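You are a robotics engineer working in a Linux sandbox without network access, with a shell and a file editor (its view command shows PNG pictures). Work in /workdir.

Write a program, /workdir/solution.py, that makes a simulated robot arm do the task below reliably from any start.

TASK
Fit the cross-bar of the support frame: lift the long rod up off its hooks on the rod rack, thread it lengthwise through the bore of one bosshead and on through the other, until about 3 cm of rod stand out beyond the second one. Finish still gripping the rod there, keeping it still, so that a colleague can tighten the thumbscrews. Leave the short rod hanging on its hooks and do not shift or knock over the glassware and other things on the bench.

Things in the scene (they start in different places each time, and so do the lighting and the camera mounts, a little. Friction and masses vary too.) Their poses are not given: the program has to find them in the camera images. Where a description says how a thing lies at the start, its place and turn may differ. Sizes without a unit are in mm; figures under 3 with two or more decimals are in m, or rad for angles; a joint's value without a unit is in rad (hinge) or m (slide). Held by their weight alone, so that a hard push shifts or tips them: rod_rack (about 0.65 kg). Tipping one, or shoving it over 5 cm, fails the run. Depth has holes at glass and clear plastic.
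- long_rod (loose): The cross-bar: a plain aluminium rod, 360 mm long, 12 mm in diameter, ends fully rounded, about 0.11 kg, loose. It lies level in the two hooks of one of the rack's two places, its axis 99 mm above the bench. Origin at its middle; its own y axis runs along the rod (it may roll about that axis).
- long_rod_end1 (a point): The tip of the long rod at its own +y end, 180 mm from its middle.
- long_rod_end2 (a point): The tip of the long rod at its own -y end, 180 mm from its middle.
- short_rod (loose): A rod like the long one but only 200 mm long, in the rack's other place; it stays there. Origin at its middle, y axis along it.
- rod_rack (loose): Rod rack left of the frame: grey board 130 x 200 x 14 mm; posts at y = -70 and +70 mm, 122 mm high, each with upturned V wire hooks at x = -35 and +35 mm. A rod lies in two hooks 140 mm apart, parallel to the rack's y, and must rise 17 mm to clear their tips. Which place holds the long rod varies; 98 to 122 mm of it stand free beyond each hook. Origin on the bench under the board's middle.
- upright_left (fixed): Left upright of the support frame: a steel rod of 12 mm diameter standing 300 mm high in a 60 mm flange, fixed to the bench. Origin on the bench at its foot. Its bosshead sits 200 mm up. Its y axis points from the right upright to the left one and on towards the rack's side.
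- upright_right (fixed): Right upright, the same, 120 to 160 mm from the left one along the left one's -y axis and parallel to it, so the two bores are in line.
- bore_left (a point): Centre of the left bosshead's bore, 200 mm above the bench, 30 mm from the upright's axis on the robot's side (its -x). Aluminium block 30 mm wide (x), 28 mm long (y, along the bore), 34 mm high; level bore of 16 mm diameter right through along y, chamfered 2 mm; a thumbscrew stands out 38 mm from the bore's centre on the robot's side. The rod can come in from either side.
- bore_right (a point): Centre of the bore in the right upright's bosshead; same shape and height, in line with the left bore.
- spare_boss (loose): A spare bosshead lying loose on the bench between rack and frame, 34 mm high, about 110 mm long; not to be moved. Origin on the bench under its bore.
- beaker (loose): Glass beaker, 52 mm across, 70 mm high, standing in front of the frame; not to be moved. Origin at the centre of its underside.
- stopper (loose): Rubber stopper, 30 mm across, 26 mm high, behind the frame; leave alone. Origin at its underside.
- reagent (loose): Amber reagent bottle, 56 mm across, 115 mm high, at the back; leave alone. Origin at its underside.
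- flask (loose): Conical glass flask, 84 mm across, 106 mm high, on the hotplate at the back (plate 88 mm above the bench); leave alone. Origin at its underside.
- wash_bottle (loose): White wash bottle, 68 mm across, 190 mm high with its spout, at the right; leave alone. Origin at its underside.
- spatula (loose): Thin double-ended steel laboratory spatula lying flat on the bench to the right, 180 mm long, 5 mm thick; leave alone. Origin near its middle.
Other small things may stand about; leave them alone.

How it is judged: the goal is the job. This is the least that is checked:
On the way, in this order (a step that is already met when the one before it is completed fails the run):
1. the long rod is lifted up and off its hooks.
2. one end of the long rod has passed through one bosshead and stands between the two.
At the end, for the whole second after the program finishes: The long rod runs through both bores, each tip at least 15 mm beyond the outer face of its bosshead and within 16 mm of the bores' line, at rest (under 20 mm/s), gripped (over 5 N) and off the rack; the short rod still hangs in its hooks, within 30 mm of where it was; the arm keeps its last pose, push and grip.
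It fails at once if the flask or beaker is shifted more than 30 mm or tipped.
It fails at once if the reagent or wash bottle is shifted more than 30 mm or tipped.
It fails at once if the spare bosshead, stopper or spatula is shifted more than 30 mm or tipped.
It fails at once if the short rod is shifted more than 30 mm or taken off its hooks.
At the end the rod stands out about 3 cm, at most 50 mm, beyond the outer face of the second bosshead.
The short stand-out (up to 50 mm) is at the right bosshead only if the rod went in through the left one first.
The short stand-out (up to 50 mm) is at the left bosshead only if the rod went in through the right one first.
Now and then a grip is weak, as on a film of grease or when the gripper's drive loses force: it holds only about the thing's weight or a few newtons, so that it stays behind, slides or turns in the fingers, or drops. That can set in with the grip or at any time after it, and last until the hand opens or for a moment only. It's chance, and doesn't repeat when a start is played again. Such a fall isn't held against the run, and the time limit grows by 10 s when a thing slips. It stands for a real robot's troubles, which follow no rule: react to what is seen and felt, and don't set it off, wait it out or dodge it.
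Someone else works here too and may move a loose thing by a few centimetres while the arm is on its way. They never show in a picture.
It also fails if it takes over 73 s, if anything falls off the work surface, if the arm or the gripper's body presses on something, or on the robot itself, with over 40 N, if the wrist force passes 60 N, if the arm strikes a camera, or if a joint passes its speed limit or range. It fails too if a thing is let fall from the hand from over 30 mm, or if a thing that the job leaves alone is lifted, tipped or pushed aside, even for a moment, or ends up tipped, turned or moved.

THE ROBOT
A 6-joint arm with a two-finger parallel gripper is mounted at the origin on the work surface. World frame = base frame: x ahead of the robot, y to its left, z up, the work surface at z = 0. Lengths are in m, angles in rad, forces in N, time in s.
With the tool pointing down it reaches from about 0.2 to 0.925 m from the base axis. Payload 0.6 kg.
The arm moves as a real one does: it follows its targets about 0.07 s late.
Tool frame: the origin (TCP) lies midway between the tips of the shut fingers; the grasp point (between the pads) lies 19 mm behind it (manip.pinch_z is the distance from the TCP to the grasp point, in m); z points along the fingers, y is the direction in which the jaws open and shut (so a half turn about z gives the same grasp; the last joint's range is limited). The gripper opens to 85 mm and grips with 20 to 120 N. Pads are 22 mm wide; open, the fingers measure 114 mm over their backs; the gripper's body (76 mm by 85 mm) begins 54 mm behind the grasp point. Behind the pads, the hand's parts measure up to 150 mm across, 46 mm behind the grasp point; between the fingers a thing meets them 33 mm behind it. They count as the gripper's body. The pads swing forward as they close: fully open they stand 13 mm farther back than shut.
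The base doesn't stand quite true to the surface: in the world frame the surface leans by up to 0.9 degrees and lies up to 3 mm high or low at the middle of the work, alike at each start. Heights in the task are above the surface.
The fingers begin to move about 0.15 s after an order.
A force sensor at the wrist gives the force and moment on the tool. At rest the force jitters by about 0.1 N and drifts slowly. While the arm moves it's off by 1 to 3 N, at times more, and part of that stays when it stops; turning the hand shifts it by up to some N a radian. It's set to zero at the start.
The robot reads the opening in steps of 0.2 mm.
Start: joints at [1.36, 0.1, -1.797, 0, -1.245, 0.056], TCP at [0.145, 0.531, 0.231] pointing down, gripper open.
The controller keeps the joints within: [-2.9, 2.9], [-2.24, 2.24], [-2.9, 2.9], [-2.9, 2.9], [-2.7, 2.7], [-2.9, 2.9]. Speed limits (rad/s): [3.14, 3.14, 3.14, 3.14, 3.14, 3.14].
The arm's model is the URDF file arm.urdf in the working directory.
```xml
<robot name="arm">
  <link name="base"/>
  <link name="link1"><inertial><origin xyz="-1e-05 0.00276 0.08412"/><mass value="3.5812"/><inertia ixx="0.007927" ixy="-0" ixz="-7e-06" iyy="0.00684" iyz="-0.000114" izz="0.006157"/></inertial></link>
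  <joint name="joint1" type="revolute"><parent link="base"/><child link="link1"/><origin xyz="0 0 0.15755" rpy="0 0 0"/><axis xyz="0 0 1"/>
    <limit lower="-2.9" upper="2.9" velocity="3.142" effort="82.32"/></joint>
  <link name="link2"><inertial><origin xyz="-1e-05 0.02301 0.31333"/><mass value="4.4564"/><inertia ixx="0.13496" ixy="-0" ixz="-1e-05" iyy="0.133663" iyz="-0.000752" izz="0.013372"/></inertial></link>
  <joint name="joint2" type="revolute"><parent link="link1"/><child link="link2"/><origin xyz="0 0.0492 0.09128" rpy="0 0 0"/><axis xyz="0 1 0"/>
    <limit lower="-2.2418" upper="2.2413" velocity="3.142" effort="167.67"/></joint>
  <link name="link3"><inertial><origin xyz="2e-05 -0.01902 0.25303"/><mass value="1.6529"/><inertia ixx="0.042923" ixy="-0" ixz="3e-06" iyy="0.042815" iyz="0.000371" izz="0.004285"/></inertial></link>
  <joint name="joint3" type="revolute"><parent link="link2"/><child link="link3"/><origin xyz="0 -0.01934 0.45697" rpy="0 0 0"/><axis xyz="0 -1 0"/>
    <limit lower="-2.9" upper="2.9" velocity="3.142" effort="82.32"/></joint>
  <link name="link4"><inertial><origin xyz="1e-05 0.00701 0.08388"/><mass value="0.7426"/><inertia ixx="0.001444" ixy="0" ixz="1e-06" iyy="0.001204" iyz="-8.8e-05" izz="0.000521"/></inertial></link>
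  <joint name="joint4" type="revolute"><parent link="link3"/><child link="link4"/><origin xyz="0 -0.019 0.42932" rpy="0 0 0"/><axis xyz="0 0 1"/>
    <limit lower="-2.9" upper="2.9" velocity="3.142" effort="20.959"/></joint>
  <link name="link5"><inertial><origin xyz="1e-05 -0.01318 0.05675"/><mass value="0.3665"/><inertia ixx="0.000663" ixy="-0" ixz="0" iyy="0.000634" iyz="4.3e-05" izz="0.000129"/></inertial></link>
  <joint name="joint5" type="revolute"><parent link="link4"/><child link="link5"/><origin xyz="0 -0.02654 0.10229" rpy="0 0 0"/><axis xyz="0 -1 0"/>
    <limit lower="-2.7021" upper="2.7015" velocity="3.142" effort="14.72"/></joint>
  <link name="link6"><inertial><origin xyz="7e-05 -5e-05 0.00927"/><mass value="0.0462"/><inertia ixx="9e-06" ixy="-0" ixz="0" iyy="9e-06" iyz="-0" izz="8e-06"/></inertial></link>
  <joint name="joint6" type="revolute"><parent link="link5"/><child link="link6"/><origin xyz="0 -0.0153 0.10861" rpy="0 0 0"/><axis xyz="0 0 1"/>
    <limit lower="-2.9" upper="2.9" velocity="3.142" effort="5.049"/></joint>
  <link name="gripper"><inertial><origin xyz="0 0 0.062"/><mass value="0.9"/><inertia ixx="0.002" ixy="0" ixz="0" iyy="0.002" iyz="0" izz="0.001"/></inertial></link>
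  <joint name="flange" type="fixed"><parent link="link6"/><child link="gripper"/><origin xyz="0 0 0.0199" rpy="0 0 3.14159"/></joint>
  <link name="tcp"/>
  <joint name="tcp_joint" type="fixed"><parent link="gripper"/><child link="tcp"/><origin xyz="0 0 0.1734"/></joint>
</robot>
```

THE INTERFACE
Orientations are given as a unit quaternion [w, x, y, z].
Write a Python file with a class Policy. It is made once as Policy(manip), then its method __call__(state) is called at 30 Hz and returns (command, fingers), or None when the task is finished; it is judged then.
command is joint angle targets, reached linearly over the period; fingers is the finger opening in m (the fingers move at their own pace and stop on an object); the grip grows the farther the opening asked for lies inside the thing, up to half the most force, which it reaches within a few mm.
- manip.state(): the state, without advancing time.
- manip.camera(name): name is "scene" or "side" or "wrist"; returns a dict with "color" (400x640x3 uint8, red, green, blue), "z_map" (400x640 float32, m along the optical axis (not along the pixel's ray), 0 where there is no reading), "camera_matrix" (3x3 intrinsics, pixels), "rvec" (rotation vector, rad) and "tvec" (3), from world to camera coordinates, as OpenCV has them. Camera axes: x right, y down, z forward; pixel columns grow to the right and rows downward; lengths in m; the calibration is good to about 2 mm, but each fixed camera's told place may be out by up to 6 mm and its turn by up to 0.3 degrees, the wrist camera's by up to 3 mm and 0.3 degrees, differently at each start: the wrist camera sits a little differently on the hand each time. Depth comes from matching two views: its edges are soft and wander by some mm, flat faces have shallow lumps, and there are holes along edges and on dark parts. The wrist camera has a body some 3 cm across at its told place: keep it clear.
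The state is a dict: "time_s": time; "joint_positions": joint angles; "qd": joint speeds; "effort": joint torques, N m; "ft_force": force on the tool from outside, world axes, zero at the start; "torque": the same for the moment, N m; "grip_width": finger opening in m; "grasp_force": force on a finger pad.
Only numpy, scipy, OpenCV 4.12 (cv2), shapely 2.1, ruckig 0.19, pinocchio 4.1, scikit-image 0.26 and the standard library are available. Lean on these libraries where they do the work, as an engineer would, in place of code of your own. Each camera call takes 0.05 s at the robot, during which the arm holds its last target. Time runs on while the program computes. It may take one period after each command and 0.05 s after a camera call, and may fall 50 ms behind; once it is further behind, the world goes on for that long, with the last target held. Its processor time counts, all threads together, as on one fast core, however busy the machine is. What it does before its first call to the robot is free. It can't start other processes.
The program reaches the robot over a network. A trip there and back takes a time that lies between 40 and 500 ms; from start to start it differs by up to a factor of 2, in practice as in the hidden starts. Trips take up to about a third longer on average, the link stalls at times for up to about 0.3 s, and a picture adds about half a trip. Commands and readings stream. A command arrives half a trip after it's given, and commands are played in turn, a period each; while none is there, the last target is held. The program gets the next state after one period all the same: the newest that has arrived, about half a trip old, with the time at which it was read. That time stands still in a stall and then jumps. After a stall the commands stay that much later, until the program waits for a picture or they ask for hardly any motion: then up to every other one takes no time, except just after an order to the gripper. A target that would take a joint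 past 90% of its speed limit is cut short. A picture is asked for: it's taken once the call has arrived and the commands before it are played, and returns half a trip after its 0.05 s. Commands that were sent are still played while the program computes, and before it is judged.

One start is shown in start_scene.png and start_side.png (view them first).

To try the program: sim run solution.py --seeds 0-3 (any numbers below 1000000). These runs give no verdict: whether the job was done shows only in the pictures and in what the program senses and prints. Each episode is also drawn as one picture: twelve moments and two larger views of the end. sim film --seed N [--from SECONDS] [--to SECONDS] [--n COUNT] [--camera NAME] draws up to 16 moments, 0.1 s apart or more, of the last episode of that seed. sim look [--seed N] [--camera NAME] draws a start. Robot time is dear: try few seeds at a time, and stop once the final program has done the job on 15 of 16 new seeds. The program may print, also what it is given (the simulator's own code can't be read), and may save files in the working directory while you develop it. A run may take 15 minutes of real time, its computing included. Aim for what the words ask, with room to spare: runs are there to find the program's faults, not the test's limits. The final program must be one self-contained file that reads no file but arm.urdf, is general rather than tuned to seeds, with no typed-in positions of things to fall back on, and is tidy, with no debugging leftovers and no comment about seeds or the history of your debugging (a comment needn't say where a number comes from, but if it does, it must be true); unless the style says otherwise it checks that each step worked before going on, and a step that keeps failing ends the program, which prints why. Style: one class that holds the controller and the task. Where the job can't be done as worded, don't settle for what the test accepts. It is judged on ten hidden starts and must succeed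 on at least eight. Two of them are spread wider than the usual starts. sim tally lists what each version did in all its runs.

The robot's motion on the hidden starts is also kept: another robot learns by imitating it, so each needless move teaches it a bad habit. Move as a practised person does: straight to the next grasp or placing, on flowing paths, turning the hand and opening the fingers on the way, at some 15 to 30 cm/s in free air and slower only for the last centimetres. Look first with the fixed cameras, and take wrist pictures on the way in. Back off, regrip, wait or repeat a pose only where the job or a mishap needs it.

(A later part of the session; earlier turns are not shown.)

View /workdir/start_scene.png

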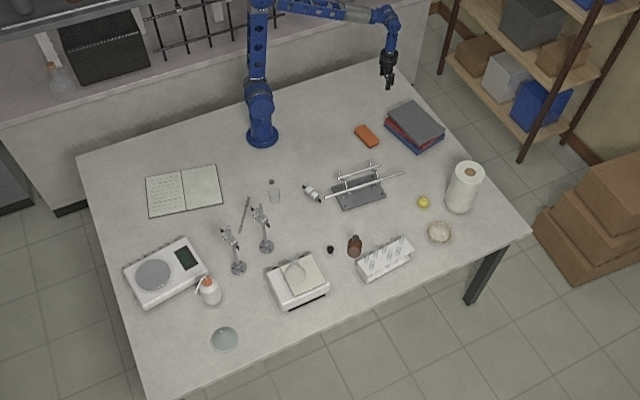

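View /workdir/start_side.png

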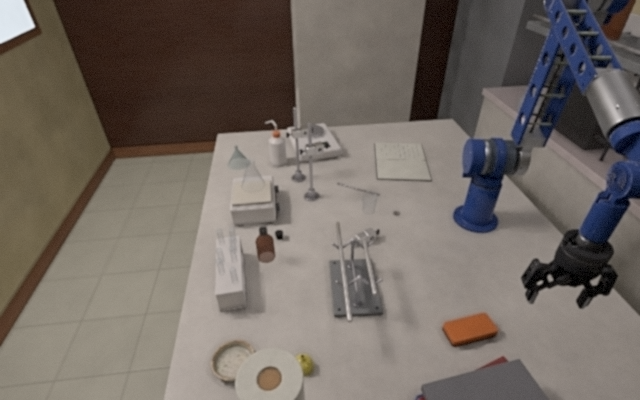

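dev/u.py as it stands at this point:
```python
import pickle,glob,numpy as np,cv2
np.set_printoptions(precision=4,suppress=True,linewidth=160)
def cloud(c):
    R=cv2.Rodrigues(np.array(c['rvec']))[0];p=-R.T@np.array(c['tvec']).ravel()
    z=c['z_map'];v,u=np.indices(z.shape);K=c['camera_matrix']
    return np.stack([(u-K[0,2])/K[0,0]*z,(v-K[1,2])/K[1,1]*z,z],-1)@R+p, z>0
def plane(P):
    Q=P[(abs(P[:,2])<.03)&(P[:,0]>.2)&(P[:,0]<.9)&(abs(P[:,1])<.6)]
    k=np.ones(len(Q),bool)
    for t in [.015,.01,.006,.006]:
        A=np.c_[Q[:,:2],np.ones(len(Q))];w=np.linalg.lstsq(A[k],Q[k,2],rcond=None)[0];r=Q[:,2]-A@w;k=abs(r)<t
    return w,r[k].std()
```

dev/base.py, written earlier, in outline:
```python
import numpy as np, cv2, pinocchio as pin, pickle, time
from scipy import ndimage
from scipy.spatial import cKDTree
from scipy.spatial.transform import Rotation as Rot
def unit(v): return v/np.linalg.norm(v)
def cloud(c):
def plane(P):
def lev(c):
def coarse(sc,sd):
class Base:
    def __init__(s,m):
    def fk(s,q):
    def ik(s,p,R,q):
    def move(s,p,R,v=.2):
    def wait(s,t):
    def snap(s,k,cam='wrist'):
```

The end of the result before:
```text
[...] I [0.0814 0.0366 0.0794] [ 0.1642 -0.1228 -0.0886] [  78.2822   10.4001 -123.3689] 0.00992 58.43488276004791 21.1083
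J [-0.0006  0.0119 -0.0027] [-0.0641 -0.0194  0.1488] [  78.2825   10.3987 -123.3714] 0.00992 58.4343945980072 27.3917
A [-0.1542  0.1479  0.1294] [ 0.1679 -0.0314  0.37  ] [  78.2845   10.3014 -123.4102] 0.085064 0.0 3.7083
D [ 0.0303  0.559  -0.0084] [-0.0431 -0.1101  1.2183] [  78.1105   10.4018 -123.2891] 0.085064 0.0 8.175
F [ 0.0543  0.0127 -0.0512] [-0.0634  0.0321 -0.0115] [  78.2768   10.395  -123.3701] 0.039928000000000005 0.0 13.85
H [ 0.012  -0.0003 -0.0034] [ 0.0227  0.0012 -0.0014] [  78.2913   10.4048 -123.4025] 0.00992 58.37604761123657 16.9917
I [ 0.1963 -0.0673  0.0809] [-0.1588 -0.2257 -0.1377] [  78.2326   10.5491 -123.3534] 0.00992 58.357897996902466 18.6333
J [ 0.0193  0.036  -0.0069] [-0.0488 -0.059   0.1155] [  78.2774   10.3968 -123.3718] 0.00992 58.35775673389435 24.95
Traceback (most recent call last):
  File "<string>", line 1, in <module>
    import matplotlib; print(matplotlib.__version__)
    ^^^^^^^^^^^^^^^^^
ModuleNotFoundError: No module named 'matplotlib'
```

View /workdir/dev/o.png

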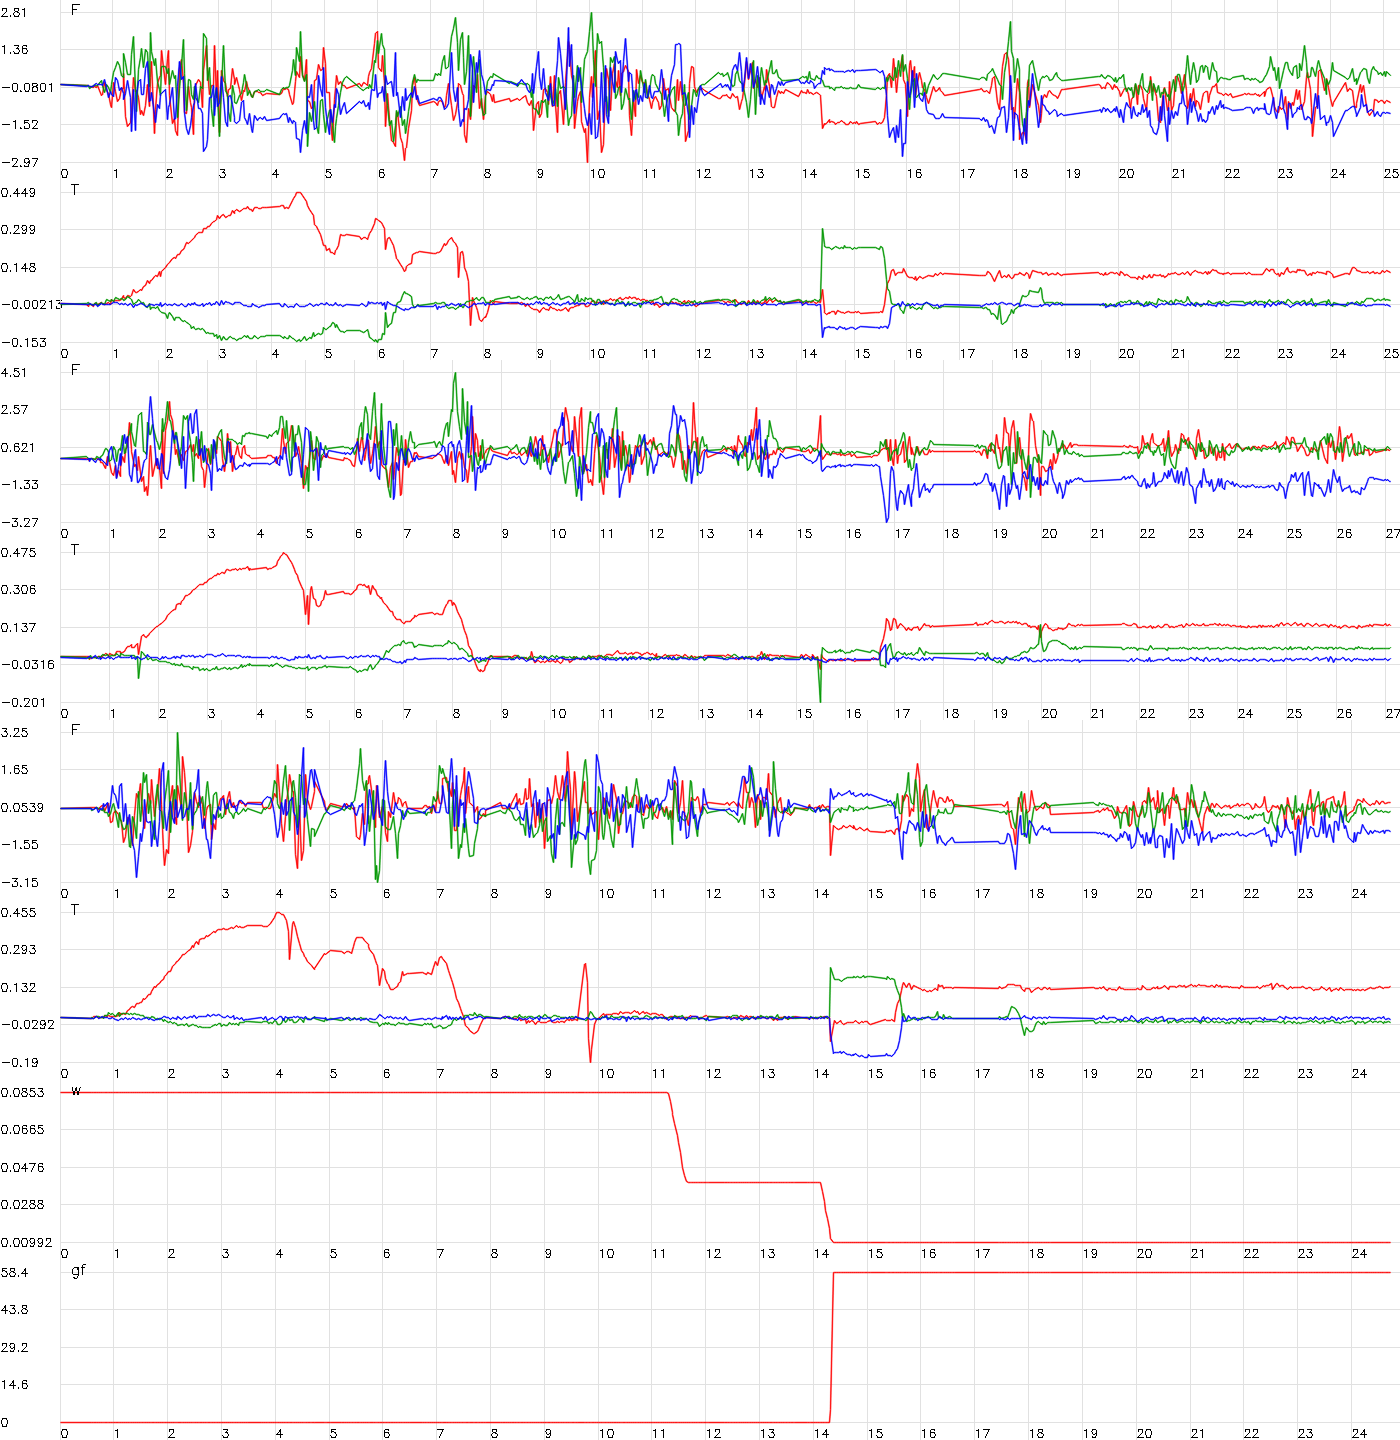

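```bash
cd /workdir; cat > dev/v5.py <<'E'
from u import *
rows=[]
for f in sorted(glob.glob('dev/ex_a*.pkl')):
    pics,log=pickle.load(open(f,'rb'));L,Rr,c,d,w=pics['coarse'];row=[]
    for n,r in zip('ABCD',[50,60,100,100]):
        c=pics[n];uv=cv2.projectPoints(np.array([[*L,.2]]),c['rvec'],c['tvec'],c['camera_matrix'],None)[0].ravel()
        im=cv2.getRectSubPix(c['color'],(2*r,int(1.6*r)),(float(int(uv[0])),float(min(int(uv[1]),400-.8*r))))[...,::-1]
        row.append(cv2.resize(cv2.convertScaleAbs(im,alpha=1.4),(400,320),interpolation=cv2.INTER_CUBIC))
        P,ok=cloud(c);print(f,n,plane(P[ok]))
    rows.append(np.hstack(row))
cv2.imwrite('dev/o.png',np.vstack(rows))
# ortho views of the left boss
rows=[]
for f in sorted(glob.glob('dev/ex_a*.pkl'))[:3]:
  pics,log=pickle.load(open(f,'rb'));L,Rr,c,d,w=pics['coarse'];a=(L-Rr)/np.linalg.norm(L-Rr);m=np.array([a[1],-a[0]]);row=[]
  for n in 'AD':
    P,ok=cloud(pics[n]);P=P[ok];Q=np.c_[(P[:,:2]-L)@m,(P[:,:2]-L)@a,P[:,2]];Q=Q[(abs(Q[:,0])<.06)&(abs(Q[:,1])<.04)&(Q[:,2]>.15)&(Q[:,2]<.25)]
    im=np.zeros((400,400,3),'u1');im2=im.copy()
    for q in Q:
        im[int(200+q[1]*3000),int(200+q[0]*3000)]=255;im2[int(200-(q[2]-.2)*3000),int(200+q[0]*3000)]=255
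    for i in(im,im2):i[::30,::30]=(0,0,255)
    row+=[cv2.dilate(im,np.ones((2,2))),cv2.dilate(im2,np.ones((2,2)))]
  rows.append(np.hstack(row))
cv2.imwrite('dev/o1.png',np.vstack(rows))
E
python dev/v5.py
```

View /workdir/dev/o.png

View /workdir/dev/o1.png

```text
dev/ex_a4516.pkl A (array([-0.008 ,  0.005 ,  0.0066]), np.float64(0.0011360611562986113))
dev/ex_a4516.pkl B (array([-0.0108,  0.0057,  0.007 ]), np.float64(0.001201325272527067))
dev/ex_a4516.pkl C (array([-0.0122,  0.0053,  0.007 ]), np.float64(0.0012351181458858979))
dev/ex_a4516.pkl D (array([-0.0158,  0.0062,  0.0072]), np.float64(0.0011794942040342117))
dev/ex_a4518.pkl A (array([-0.0052,  0.0046,  0.0052]), np.float64(0.0012508082690863545))
dev/ex_a4518.pkl B (array([-0.0081,  0.0039,  0.0056]), np.float64(0.0012757730809003073))
dev/ex_a4518.pkl C (array([-0.0101,  0.0046,  0.0057]), np.float64(0.0013138810346972273))
dev/ex_a4518.pkl D (array([-0.0142,  0.0043,  0.0065]), np.float64(0.0013959734778406778))
dev/ex_a5063.pkl A (array([0.0004, 0.0062, 0.0021]), np.float64(0.0011669689479223237))
dev/ex_a5063.pkl B (array([-0.0019,  0.006 ,  0.0023]), np.float64(0.001226380863153281))
dev/ex_a5063.pkl C (array([-0.005 ,  0.0052,  0.0029]), np.float64(0.001220321269316268))
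dev/ex_a5063.pkl D (array([-0.009 ,  0.0067,  0.0036]), np.float64(0.0011617466315801436))
dev/ex_a5765.pkl A (array([-0.0018,  0.006 ,  0.0024]), np.float64(0.001498843563575663))
dev/ex_a5765.pkl B (array([-0.0072,  0.0055,  0.0043]), np.float64(0.0012545833366222746))
dev/ex_a5765.pkl C (array([-0.0108,  0.0049,  0.0049]), np.float64(0.001285037668709349))
dev/ex_a5765.pkl D (array([-0.0139,  0.0058,  0.0061]), np.float64(0.0011985264578925482))
```

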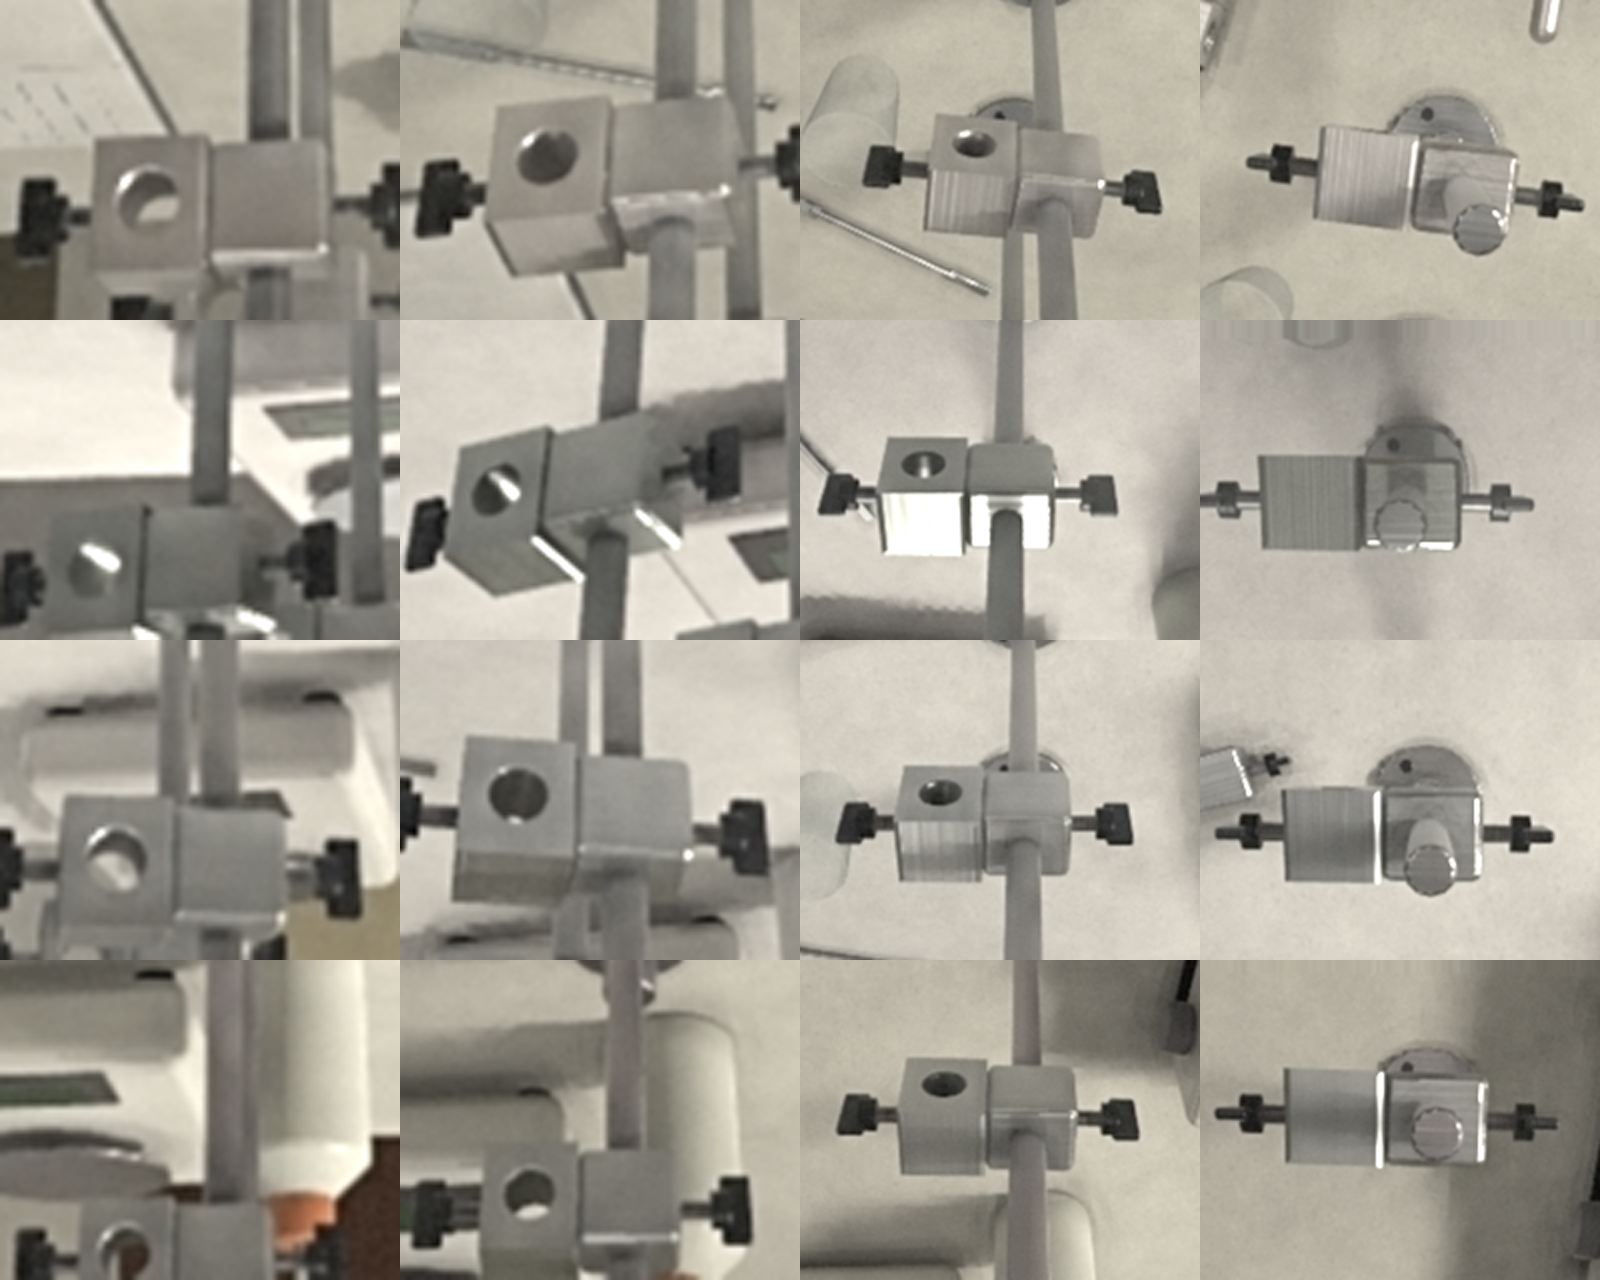

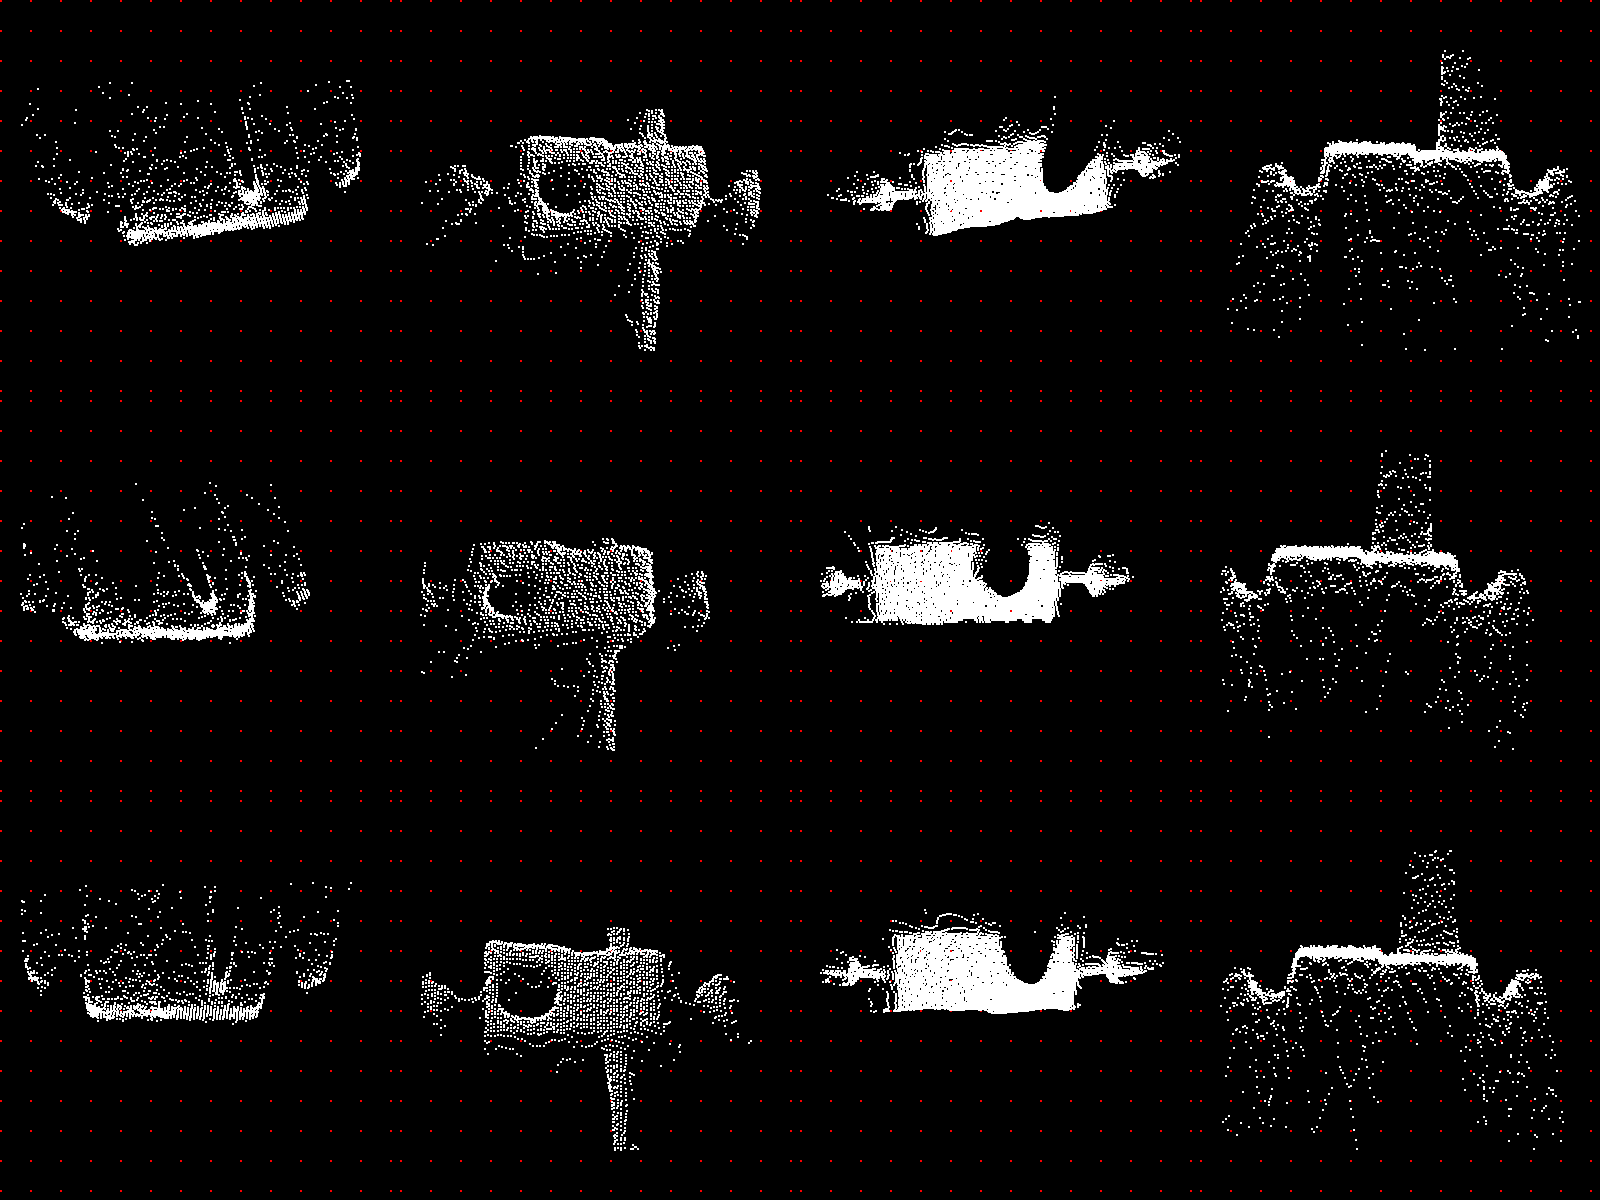

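```bash
cd /workdir; cat > dev/v6.py <<'E'
from u import *
rows=[]
for f in sorted(glob.glob('dev/ex_a*.pkl'))[:3]:
    pics,log=pickle.load(open(f,'rb'));row=[]
    for n in ['A','D','E','I','side']:
        c=pics[n];P,ok=cloud(c);w,s=plane(P[ok])
        r=P[...,2]-(P[...,:2]@w[:2]+w[2]);k=ok&(abs(r)<.004)
        A=np.c_[P[k][:,:2],np.ones(k.sum())];w=np.linalg.lstsq(A,P[k][:,2],rcond=None)[0];print(f,n,w,w@[.5,.1,1])
        r=P[...,2]-(P[...,:2]@[-.01,.008]+.004)
        h=cv2.applyColorMap(np.clip(r/.008*127+127,0,255).astype('u1'),cv2.COLORMAP_TURBO);h[~ok]=0
        row.append(cv2.resize(h,(384,240)))
    rows.append(np.hstack(row))
cv2.imwrite('dev/o.png',np.vstack(rows))
E
python dev/v6.py
cat > dev/v7.py <<'E'
from base import *
import glob
class M:
    def state(s):return log[0]
class B(Base):
    def task(s):yield
for f in sorted(glob.glob('dev/ex_a*.pkl')):
    pics,log=pickle.load(open(f,'rb'));b=B(M())
    for n in 'FGHIJ':
        c=pics[n];p,R=b.fk(c['st']['joint_positions']);Q=(cloud(c)-p)@R*1e3
        Q=Q[(abs(Q[:,1])<15)&(abs(Q[:,2])<15)&(Q[:,0]>16)];e=np.percentile(Q[:,0],99.8);Q=Q[Q[:,0]<e-8]
        from scipy.optimize import least_squares
        r=least_squares(lambda x:np.hypot(Q[:,1]-x[0]-x[1]*Q[:,0],Q[:,2]-x[2]-x[3]*Q[:,0])-6,[0,0,3,0],loss='cauchy',f_scale=.3)
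        print(f,n,'end %.1f'%e,r.x,np.median(abs(r.fun)))
E
python dev/v7.py
```

View /workdir/dev/o.png

```text
dev/ex_a4516.pkl A [-0.0084  0.0053  0.0067] 0.0030718776298497845
dev/ex_a4516.pkl D [-0.0157  0.0062  0.0071] -0.00010744059207646716
dev/ex_a4516.pkl E [-0.0145  0.0064  0.0085] 0.001896692874834919
dev/ex_a4516.pkl I [-0.014   0.0063  0.0078] 0.0014132736274658463
dev/ex_a4516.pkl side [-0.0147  0.0116  0.0054] -0.000801841489879042
dev/ex_a4518.pkl A [-0.0053  0.0053  0.0051] 0.0029807755449775077
dev/ex_a4518.pkl D [-0.0128  0.0054  0.0058] -4.764129931295047e-05
dev/ex_a4518.pkl E [-0.0111  0.0052  0.0067] 0.0016499232564117288
dev/ex_a4518.pkl I [-0.0078  0.002   0.0058] 0.0021096726184762116
dev/ex_a4518.pkl side [-0.0125  0.0069  0.0052] -0.00033906342113060924
dev/ex_a5063.pkl A [0.     0.0066 0.0021] 0.002763801622859239
dev/ex_a5063.pkl D [-0.009   0.0067  0.0035] -0.0003298757934994752
dev/ex_a5063.pkl E [-0.0073  0.0068  0.0037] 0.000691863565313219
dev/ex_a5063.pkl I [-0.0074  0.0066  0.0036] 0.0006297528559628413
dev/ex_a5063.pkl side [-0.0044  0.0112 -0.0045] -0.0055537148267423364
dev/ex_a4516.pkl F end 68.9 [-0.0133  0.0043 -0.5628 -0.0048] 0.35738882043070763
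dev/ex_a4516.pkl G end 68.7 [-0.013   0.0058 -0.244  -0.0005] 0.3706624500669653
dev/ex_a4516.pkl H end 68.8 [ 0.0606 -0.0028 -0.2557 -0.0171] 0.36340618991487306
dev/ex_a4516.pkl I end 68.7 [ 0.1243 -0.0054 -0.2785 -0.0157] 0.35714909113076576
dev/ex_a4516.pkl J end 68.5 [ 0.0433 -0.0026 -0.2543 -0.0164] 0.36115168468747694
dev/ex_a4518.pkl F end 68.4 [-0.1877  0.0136 -0.2118 -0.0066] 0.3651278242884759
dev/ex_a4518.pkl G end 68.7 [-3.2546  0.0009  0.0562 -0.0099] 0.3676957883533154
dev/ex_a4518.pkl H end 68.6 [-2.991  -0.0041 -0.0197 -0.0238] 0.36307324457945267
dev/ex_a4518.pkl I end 68.5 [-2.7946 -0.0088  0.1027 -0.0278] 0.3694020636609787
dev/ex_a4518.pkl J end 68.5 [-3.2725  0.0021  0.0746 -0.0258] 0.37839609568309207
dev/ex_a5063.pkl F end 68.9 [-1.6396  0.0274 -0.3883 -0.0059] 0.35751272710267346
dev/ex_a5063.pkl G end 69.0 [-0.6891  0.0175 -0.3528  0.0004] 0.3798871985483592
dev/ex_a5063.pkl H end 68.9 [ -0.4209   0.017  -11.3604  -0.0225] 0.9905794729346935
dev/ex_a5063.pkl I end 68.8 [-0.6503  0.012  -0.1962 -0.0221] 0.36448774181289956
dev/ex_a5063.pkl J end 68.6 [-0.775   0.0112 -0.2373 -0.0214] 0.3895285768316761
dev/ex_a5765.pkl F end 69.3 [-0.1927  0.0042 -0.8783 -0.0012] 0.35967946073134094
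dev/ex_a5765.pkl G end 69.1 [-1.2153 -0.0005 -0.3945 -0.0016] 0.35530500875652704
dev/ex_a5765.pkl H end 69.4 [-1.0196 -0.0059 -0.3796 -0.0185] 0.35065954176954417
dev/ex_a5765.pkl I end 69.3 [-0.9113 -0.0069 -0.3454 -0.019 ] 0.3724272241503179
dev/ex_a5765.pkl J end 69.1 [-1.1915  0.0007 -0.3396 -0.0199] 0.35997929843316445
```

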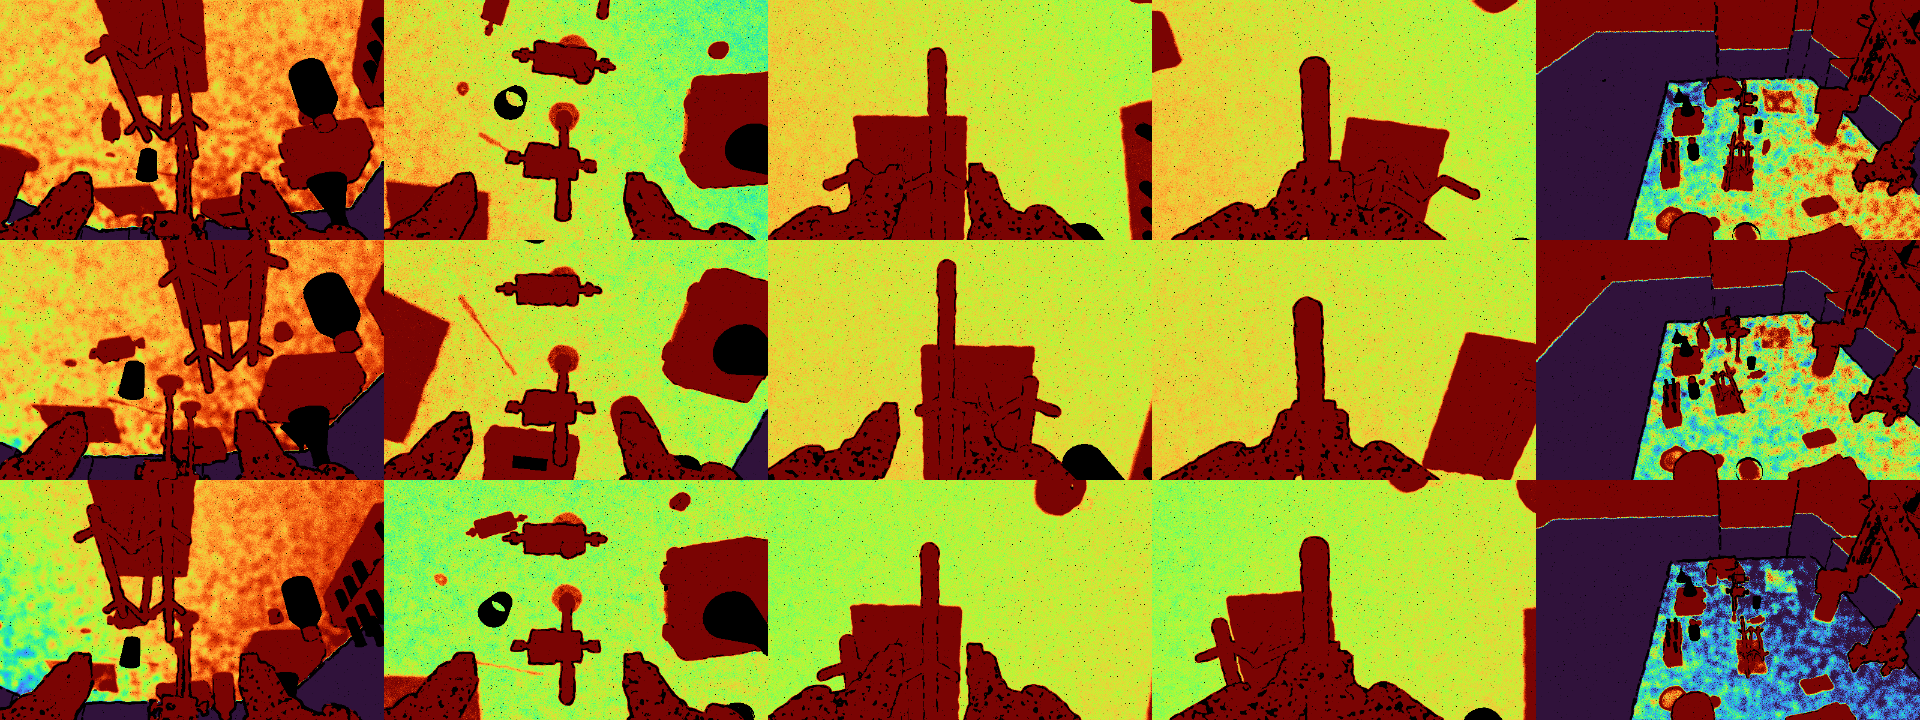

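```bash
cd /workdir; cat > dev/ba.py <<'E'
from base import *
import glob,itertools
from scipy.optimize import least_squares
model=pin.buildModelFromUrdf('arm.urdf');data=model.createData();fid=model.getFrameId('tcp')
def FK(q):
    pin.framesForwardKinematics(model,data,q);return data.oMf[fid].homogeneous.copy()
def camT(c):
    T=np.eye(4);R=cv2.Rodrigues(c['rvec'])[0];T[:3,:3]=R.T;T[:3,3]=-R.T@c['tvec'];return T
S=[]
sift=cv2.SIFT_create(4000,contrastThreshold=.008)
for f in sorted(glob.glob('dev/ex_a*.pkl')):
    pics,log=pickle.load(open(f,'rb'));V={}
    for n in 'ABCDEHI':
        c=pics[n];g=cv2.cvtColor(c['color'],cv2.COLOR_RGB2GRAY);z=c['z_map'];zb=cv2.medianBlur(z,5)
        flat=(cv2.dilate(zb,np.ones((9,9)))-cv2.erode(zb,np.ones((9,9)))<.05*zb)&(zb>.18)
        k,d=sift.detectAndCompute(g,flat.astype('u1'));uv=np.array([p.pt for p in k])-.25;zz=ndimage.map_coordinates(zb,uv.T[::-1],order=1)
        K=c['camera_matrix'];T=camT(c);P=np.c_[(uv-K[:2,2])/K[0,0]*zz[:,None],zz]@T[:3,:3].T+T[:3,3]
        Pw=None
        v,u=np.mgrid[5:400:12,5:640:12].reshape(2,-1);z2=zb[v,u];Q=np.c_[(np.c_[u,v]-K[:2,2])/K[0,0]*z2[:,None],z2]@T[:3,:3].T+T[:3,3]
        ok=flat[v,u]&(abs(Q[:,2]-Q[:,:2]@[-.009,.006]-.005)<.0035)
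        V[n]=dict(uv=uv,z=zz,P=P,d=d,q=c['st']['joint_positions'],X=np.linalg.inv(FK(c['st']['joint_positions']))@T,buv=np.c_[u,v][ok],bz=z2[ok])
    Ms=[]
    for a,b in itertools.combinations(V,2):
        A,B=V[a],V[b];t=cKDTree(B['P']);m=[]
        for i,l in enumerate(t.query_ball_point(A['P'],.012)):
            if l:
                dd=np.linalg.norm(B['d'][l]-A['d'][i],axis=1)
                if dd.min()<190:m.append((i,l[dd.argmin()]))
        if len(m)>3:
            m=np.array(m);D=A['P'][m[:,0]]-B['P'][m[:,1]];Ms.append((a,b,m));print(f[-9:],a,b,len(m),np.median(D,0)*1e3)
    S.append((V,Ms))
pickle.dump((S,K),open('dev/ba.pkl','wb'))
E
python dev/ba.py
cat > dev/ba2.py <<'E'
from base import *
from scipy.optimize import least_squares
model=pin.buildModelFromUrdf('arm.urdf');data=model.createData();fid=model.getFrameId('tcp')
def FK(q):
    pin.framesForwardKinematics(model,data,q);return data.oMf[fid].homogeneous.copy()
S,K=pickle.load(open('dev/ba.pkl','rb'))
names='f cx cy k1 ds dq du px py pz j2 j3 j4 j5 j6 rx ry rz'.split()
def run(free):
    idx=[names.index(n) for n in free.split()]
    def res(x):
        g=np.zeros(len(names));g[idx]=x[:len(idx)];G=dict(zip(names,g));out=[]
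        for i,(V,Ms) in enumerate(S):
            h=x[len(idx)+6*i:][:6];out+=[h[:3]/.0017*3,h[3:]/.002*3];E=np.eye(4);E[:3,:3]=pin.exp3(h[3:]+g[15:18]);E[:3,3]=h[:3]
            def W(v,uv,z):
                T=FK(v['q']+np.r_[0,g[10:15]])@v['X']@E;n=((uv-K[:2,2])/K[0,0]-[G['cx'],G['cy']])*(1+G['f']);n=n*(1+G['k1']*(n**2).sum(1))[:,None]
                z=z*(1+G['ds']+G['dq']*z+G['du']*n[:,0]);return np.c_[n*z[:,None],z]@T[:3,:3].T+T[:3,3]
            for a,b,m in Ms: out.append((W(V[a],V[a]['uv'][m[:,0]],V[a]['z'][m[:,0]])-W(V[b],V[b]['uv'][m[:,1]],V[b]['z'][m[:,1]])).ravel()/.0007)
            for v in V.values():
                P=W(v,v['buv'][::4],v['bz'][::4]);out.append((P[:,2]-P[:,:2]@g[7:9]-g[9])/.001)
        return np.concatenate(out)
    r=least_squares(res,np.zeros(len(idx)+6*len(S)),loss='soft_l1',x_scale=.001)
    print('cost %.0f'%r.cost,{n:round(float(v),4) for n,v in zip(free.split(),r.x)});print(r.x[len(idx):].reshape(-1,6)*1e3)
for f in ['','rx ry rz','rx ry rz ds f','rx ry rz ds f cx cy k1 dq du','ds f j2 j3 j4 j5 j6','ds f j2 j3 j4 j5 rx ry rz cx cy k1 dq du']: run('px py pz '+f)
E
python dev/ba2.py
```

```text
a4516.pkl A B 17 [-0.3116  0.4545  1.347 ]
a4516.pkl A C 11 [-4.641   3.5982  2.1703]
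a4516.pkl A E 10 [0.5449 4.9052 2.7206]
a4516.pkl A H 14 [0.4135 3.2815 2.6013]
a4516.pkl B C 22 [-0.791   1.2729  0.6957]
a4516.pkl B D 6 [1.3447 1.9073 2.0833]
a4516.pkl C D 30 [-0.2075 -0.1769  1.4588]
a4516.pkl E H 81 [0.1777 0.1039 0.0995]
a4516.pkl E I 38 [-0.211   0.5461  0.4786]
a4516.pkl H I 28 [-0.3143  1.0536  0.2819]
a4518.pkl A B 36 [0.3301 0.0109 0.5448]
a4518.pkl A C 5 [-2.8667 -2.5259  0.9315]
a4518.pkl A D 5 [ 0.8605 -6.857   1.2456]
a4518.pkl A E 5 [1.1913 0.6458 2.3856]
a4518.pkl A H 6 [0.6219 1.1781 3.2812]
a4518.pkl B C 28 [-0.7936 -0.3141  0.1363]
a4518.pkl B D 24 [-1.5626  2.2203  1.1856]
a4518.pkl C D 69 [-0.0638 -0.077   1.2066]
a4518.pkl E H 47 [ 1.465  -0.4024 -0.174 ]
a4518.pkl E I 10 [-0.8067  2.0113  0.1654]
a4518.pkl H I 8 [-0.8193  2.8246  0.3907]
a5063.pkl A B 25 [-0.144   0.6003  1.0022]
a5063.pkl A C 7 [ 0.0258 -0.311   0.7195]
a5063.pkl A D 5 [-3.8286  0.9525  0.6663]
a5063.pkl A E 12 [1.9539 4.9099 2.0706]
a5063.pkl A H 7 [1.755  0.5637 2.5607]
a5063.pkl A I 9 [ 2.3535 -1.2102  3.3066]
a5063.pkl B C 37 [-0.1279 -0.0621  1.4633]
a5063.pkl B D 18 [-0.6247 -3.3291  3.2019]
a5063.pkl B E 4 [ 4.2701 -1.3845  0.5881]
a5063.pkl C D 42 [ 0.1691 -1.3431  1.5003]
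a5063.pkl E H 93 [-0.2339  0.1681 -0.0451]
a5063.pkl E I 58 [ 0.0893 -0.2036  0.1098]
a5063.pkl H I 70 [ 0.273  -0.3349  0.0786]
a5765.pkl A B 31 [-0.4754  0.1196  0.0328]
a5765.pkl A C 5 [-0.4677 -0.8792  0.0327]
a5765.pkl A D 6 [-2.2922  1.4149  1.2391]
a5765.pkl A E 29 [1.6367 1.2198 0.6497]
a5765.pkl A H 12 [1.904  0.3761 0.9583]
a5765.pkl A I 22 [0.5113 1.6158 0.4314]
a5765.pkl B C 27 [-1.1127 -0.4908  1.1885]
a5765.pkl B D 15 [-0.0604 -0.5676  1.5292]
a5765.pkl B I 15 [ 0.9519 -0.3646  0.2911]
a5765.pkl C D 41 [ 0.144  -0.04    1.2075]
a5765.pkl E H 76 [ 0.3104 -0.1136 -0.003 ]
a5765.pkl E I 23 [-1.5889  1.0373  0.5684]
a5765.pkl H I 16 [-1.2456  0.8067  0.6159]
cost 8731 {'px': -0.0101, 'py': 0.0092, 'pz': 0.0046}
[[  0.0137  -2.2588  -0.5501   2.9098   6.1697  -6.2986]
 [ -1.7345  -2.152   -0.2284   2.8626   4.3786  -7.458 ]
 [  0.7314  -2.5678  -1.4048   2.4075   1.3154 -11.9015]
 [ -0.1238  -0.4244  -0.0176   3.2844   4.8802  -7.3016]]
cost 8661 {'px': -0.01, 'py': 0.0092, 'pz': 0.0045, 'rx': 0.003, 'ry': 0.0049, 'rz': -0.0078}
[[-0.1397 -2.2121 -0.5398  0.0549  1.5797  1.0156]
 [-1.9942 -2.1092 -0.2076 -0.0096 -0.1844 -0.0774]
 [ 0.6307 -2.5096 -1.3915 -0.4459 -3.308  -4.3698]
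 [-0.1766 -0.401  -0.0117  0.3729  0.2295  0.1854]]
cost 8632 {'px': -0.01, 'py': 0.0083, 'pz': 0.0047, 'rx': 0.0025, 'ry': 0.0047, 'rz': -0.0076, 'ds': -0.0026, 'f': 0.001}
[[-0.0002 -2.6705  0.3668  0.0601  1.8078  1.0824]
 [-1.4119 -2.5289  0.5959 -0.0081 -0.2764  0.0176]
 [ 0.1965 -3.0029 -0.4769 -0.4631 -2.9719 -4.6069]
 [ 0.4615 -0.8986  0.7952  0.3777  0.309   0.075 ]]
cost 8564 {'px': -0.0093, 'py': 0.0083, 'pz': 0.0043, 'rx': 0.0025, 'ry': 0.0058, 'rz': -0.0082, 'ds': -0.0041, 'f': 0.0026, 'cx': 0.0061, 'cy': 0.0007, 'k1': -0.0023, 'dq': 0.0014, 'du': -0.0002}
[[ 1.5989 -2.3691  0.7093  0.1438  1.3243  1.7557]
 [ 0.3548 -2.3739  0.9452 -0.0771 -0.2774 -0.055 ]
 [ 1.7454 -2.6958 -0.1115 -0.4277 -3.2718 -4.169 ]
 [ 1.4938 -0.6231  1.092   0.3304  0.3558  0.0907]]
cost 8491 {'px': -0.0097, 'py': 0.0086, 'pz': 0.004, 'ds': -0.0024, 'f': -0.0004, 'j2': -0.0004, 'j3': -0.0017, 'j4': 0.002, 'j5': 0.0022, 'j6': -0.008}
[[ 0.9349 -2.5244  0.3062  0.4536  4.2436  2.2066]
 [-0.3806 -2.3564  0.5718  0.6297  1.8339  0.168 ]
 [ 1.1653 -2.7902 -0.5019 -0.1567 -0.5852 -3.476 ]
 [ 1.4448 -0.681   0.7823  0.7677  2.61    0.2396]]
cost 8473 {'px': -0.0091, 'py': 0.0087, 'pz': 0.0036, 'ds': -0.0029, 'f': 0.0009, 'j2': -0.0008, 'j3': -0.0023, 'j4': 0.0017, 'j5': 0.0023, 'rx': 0.0008, 'ry': 0.0047, 'rz': -0.0076, 'cx': 0.0019, 'cy': 0.0005, 'k1': -0.003, 'dq': 0.0001, 'du': -0.0007}
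[[ 1.2569 -2.4381  0.3248  0.0523  1.7536  2.2503]
 [-0.2672 -2.2652  0.6092  0.1161 -0.3568 -0.0133]
 [ 1.3273 -2.6794 -0.4628 -0.5943 -2.992  -3.4966]
 [ 1.1745 -0.5547  0.8029  0.3046  0.3987  0.029 ]]
```

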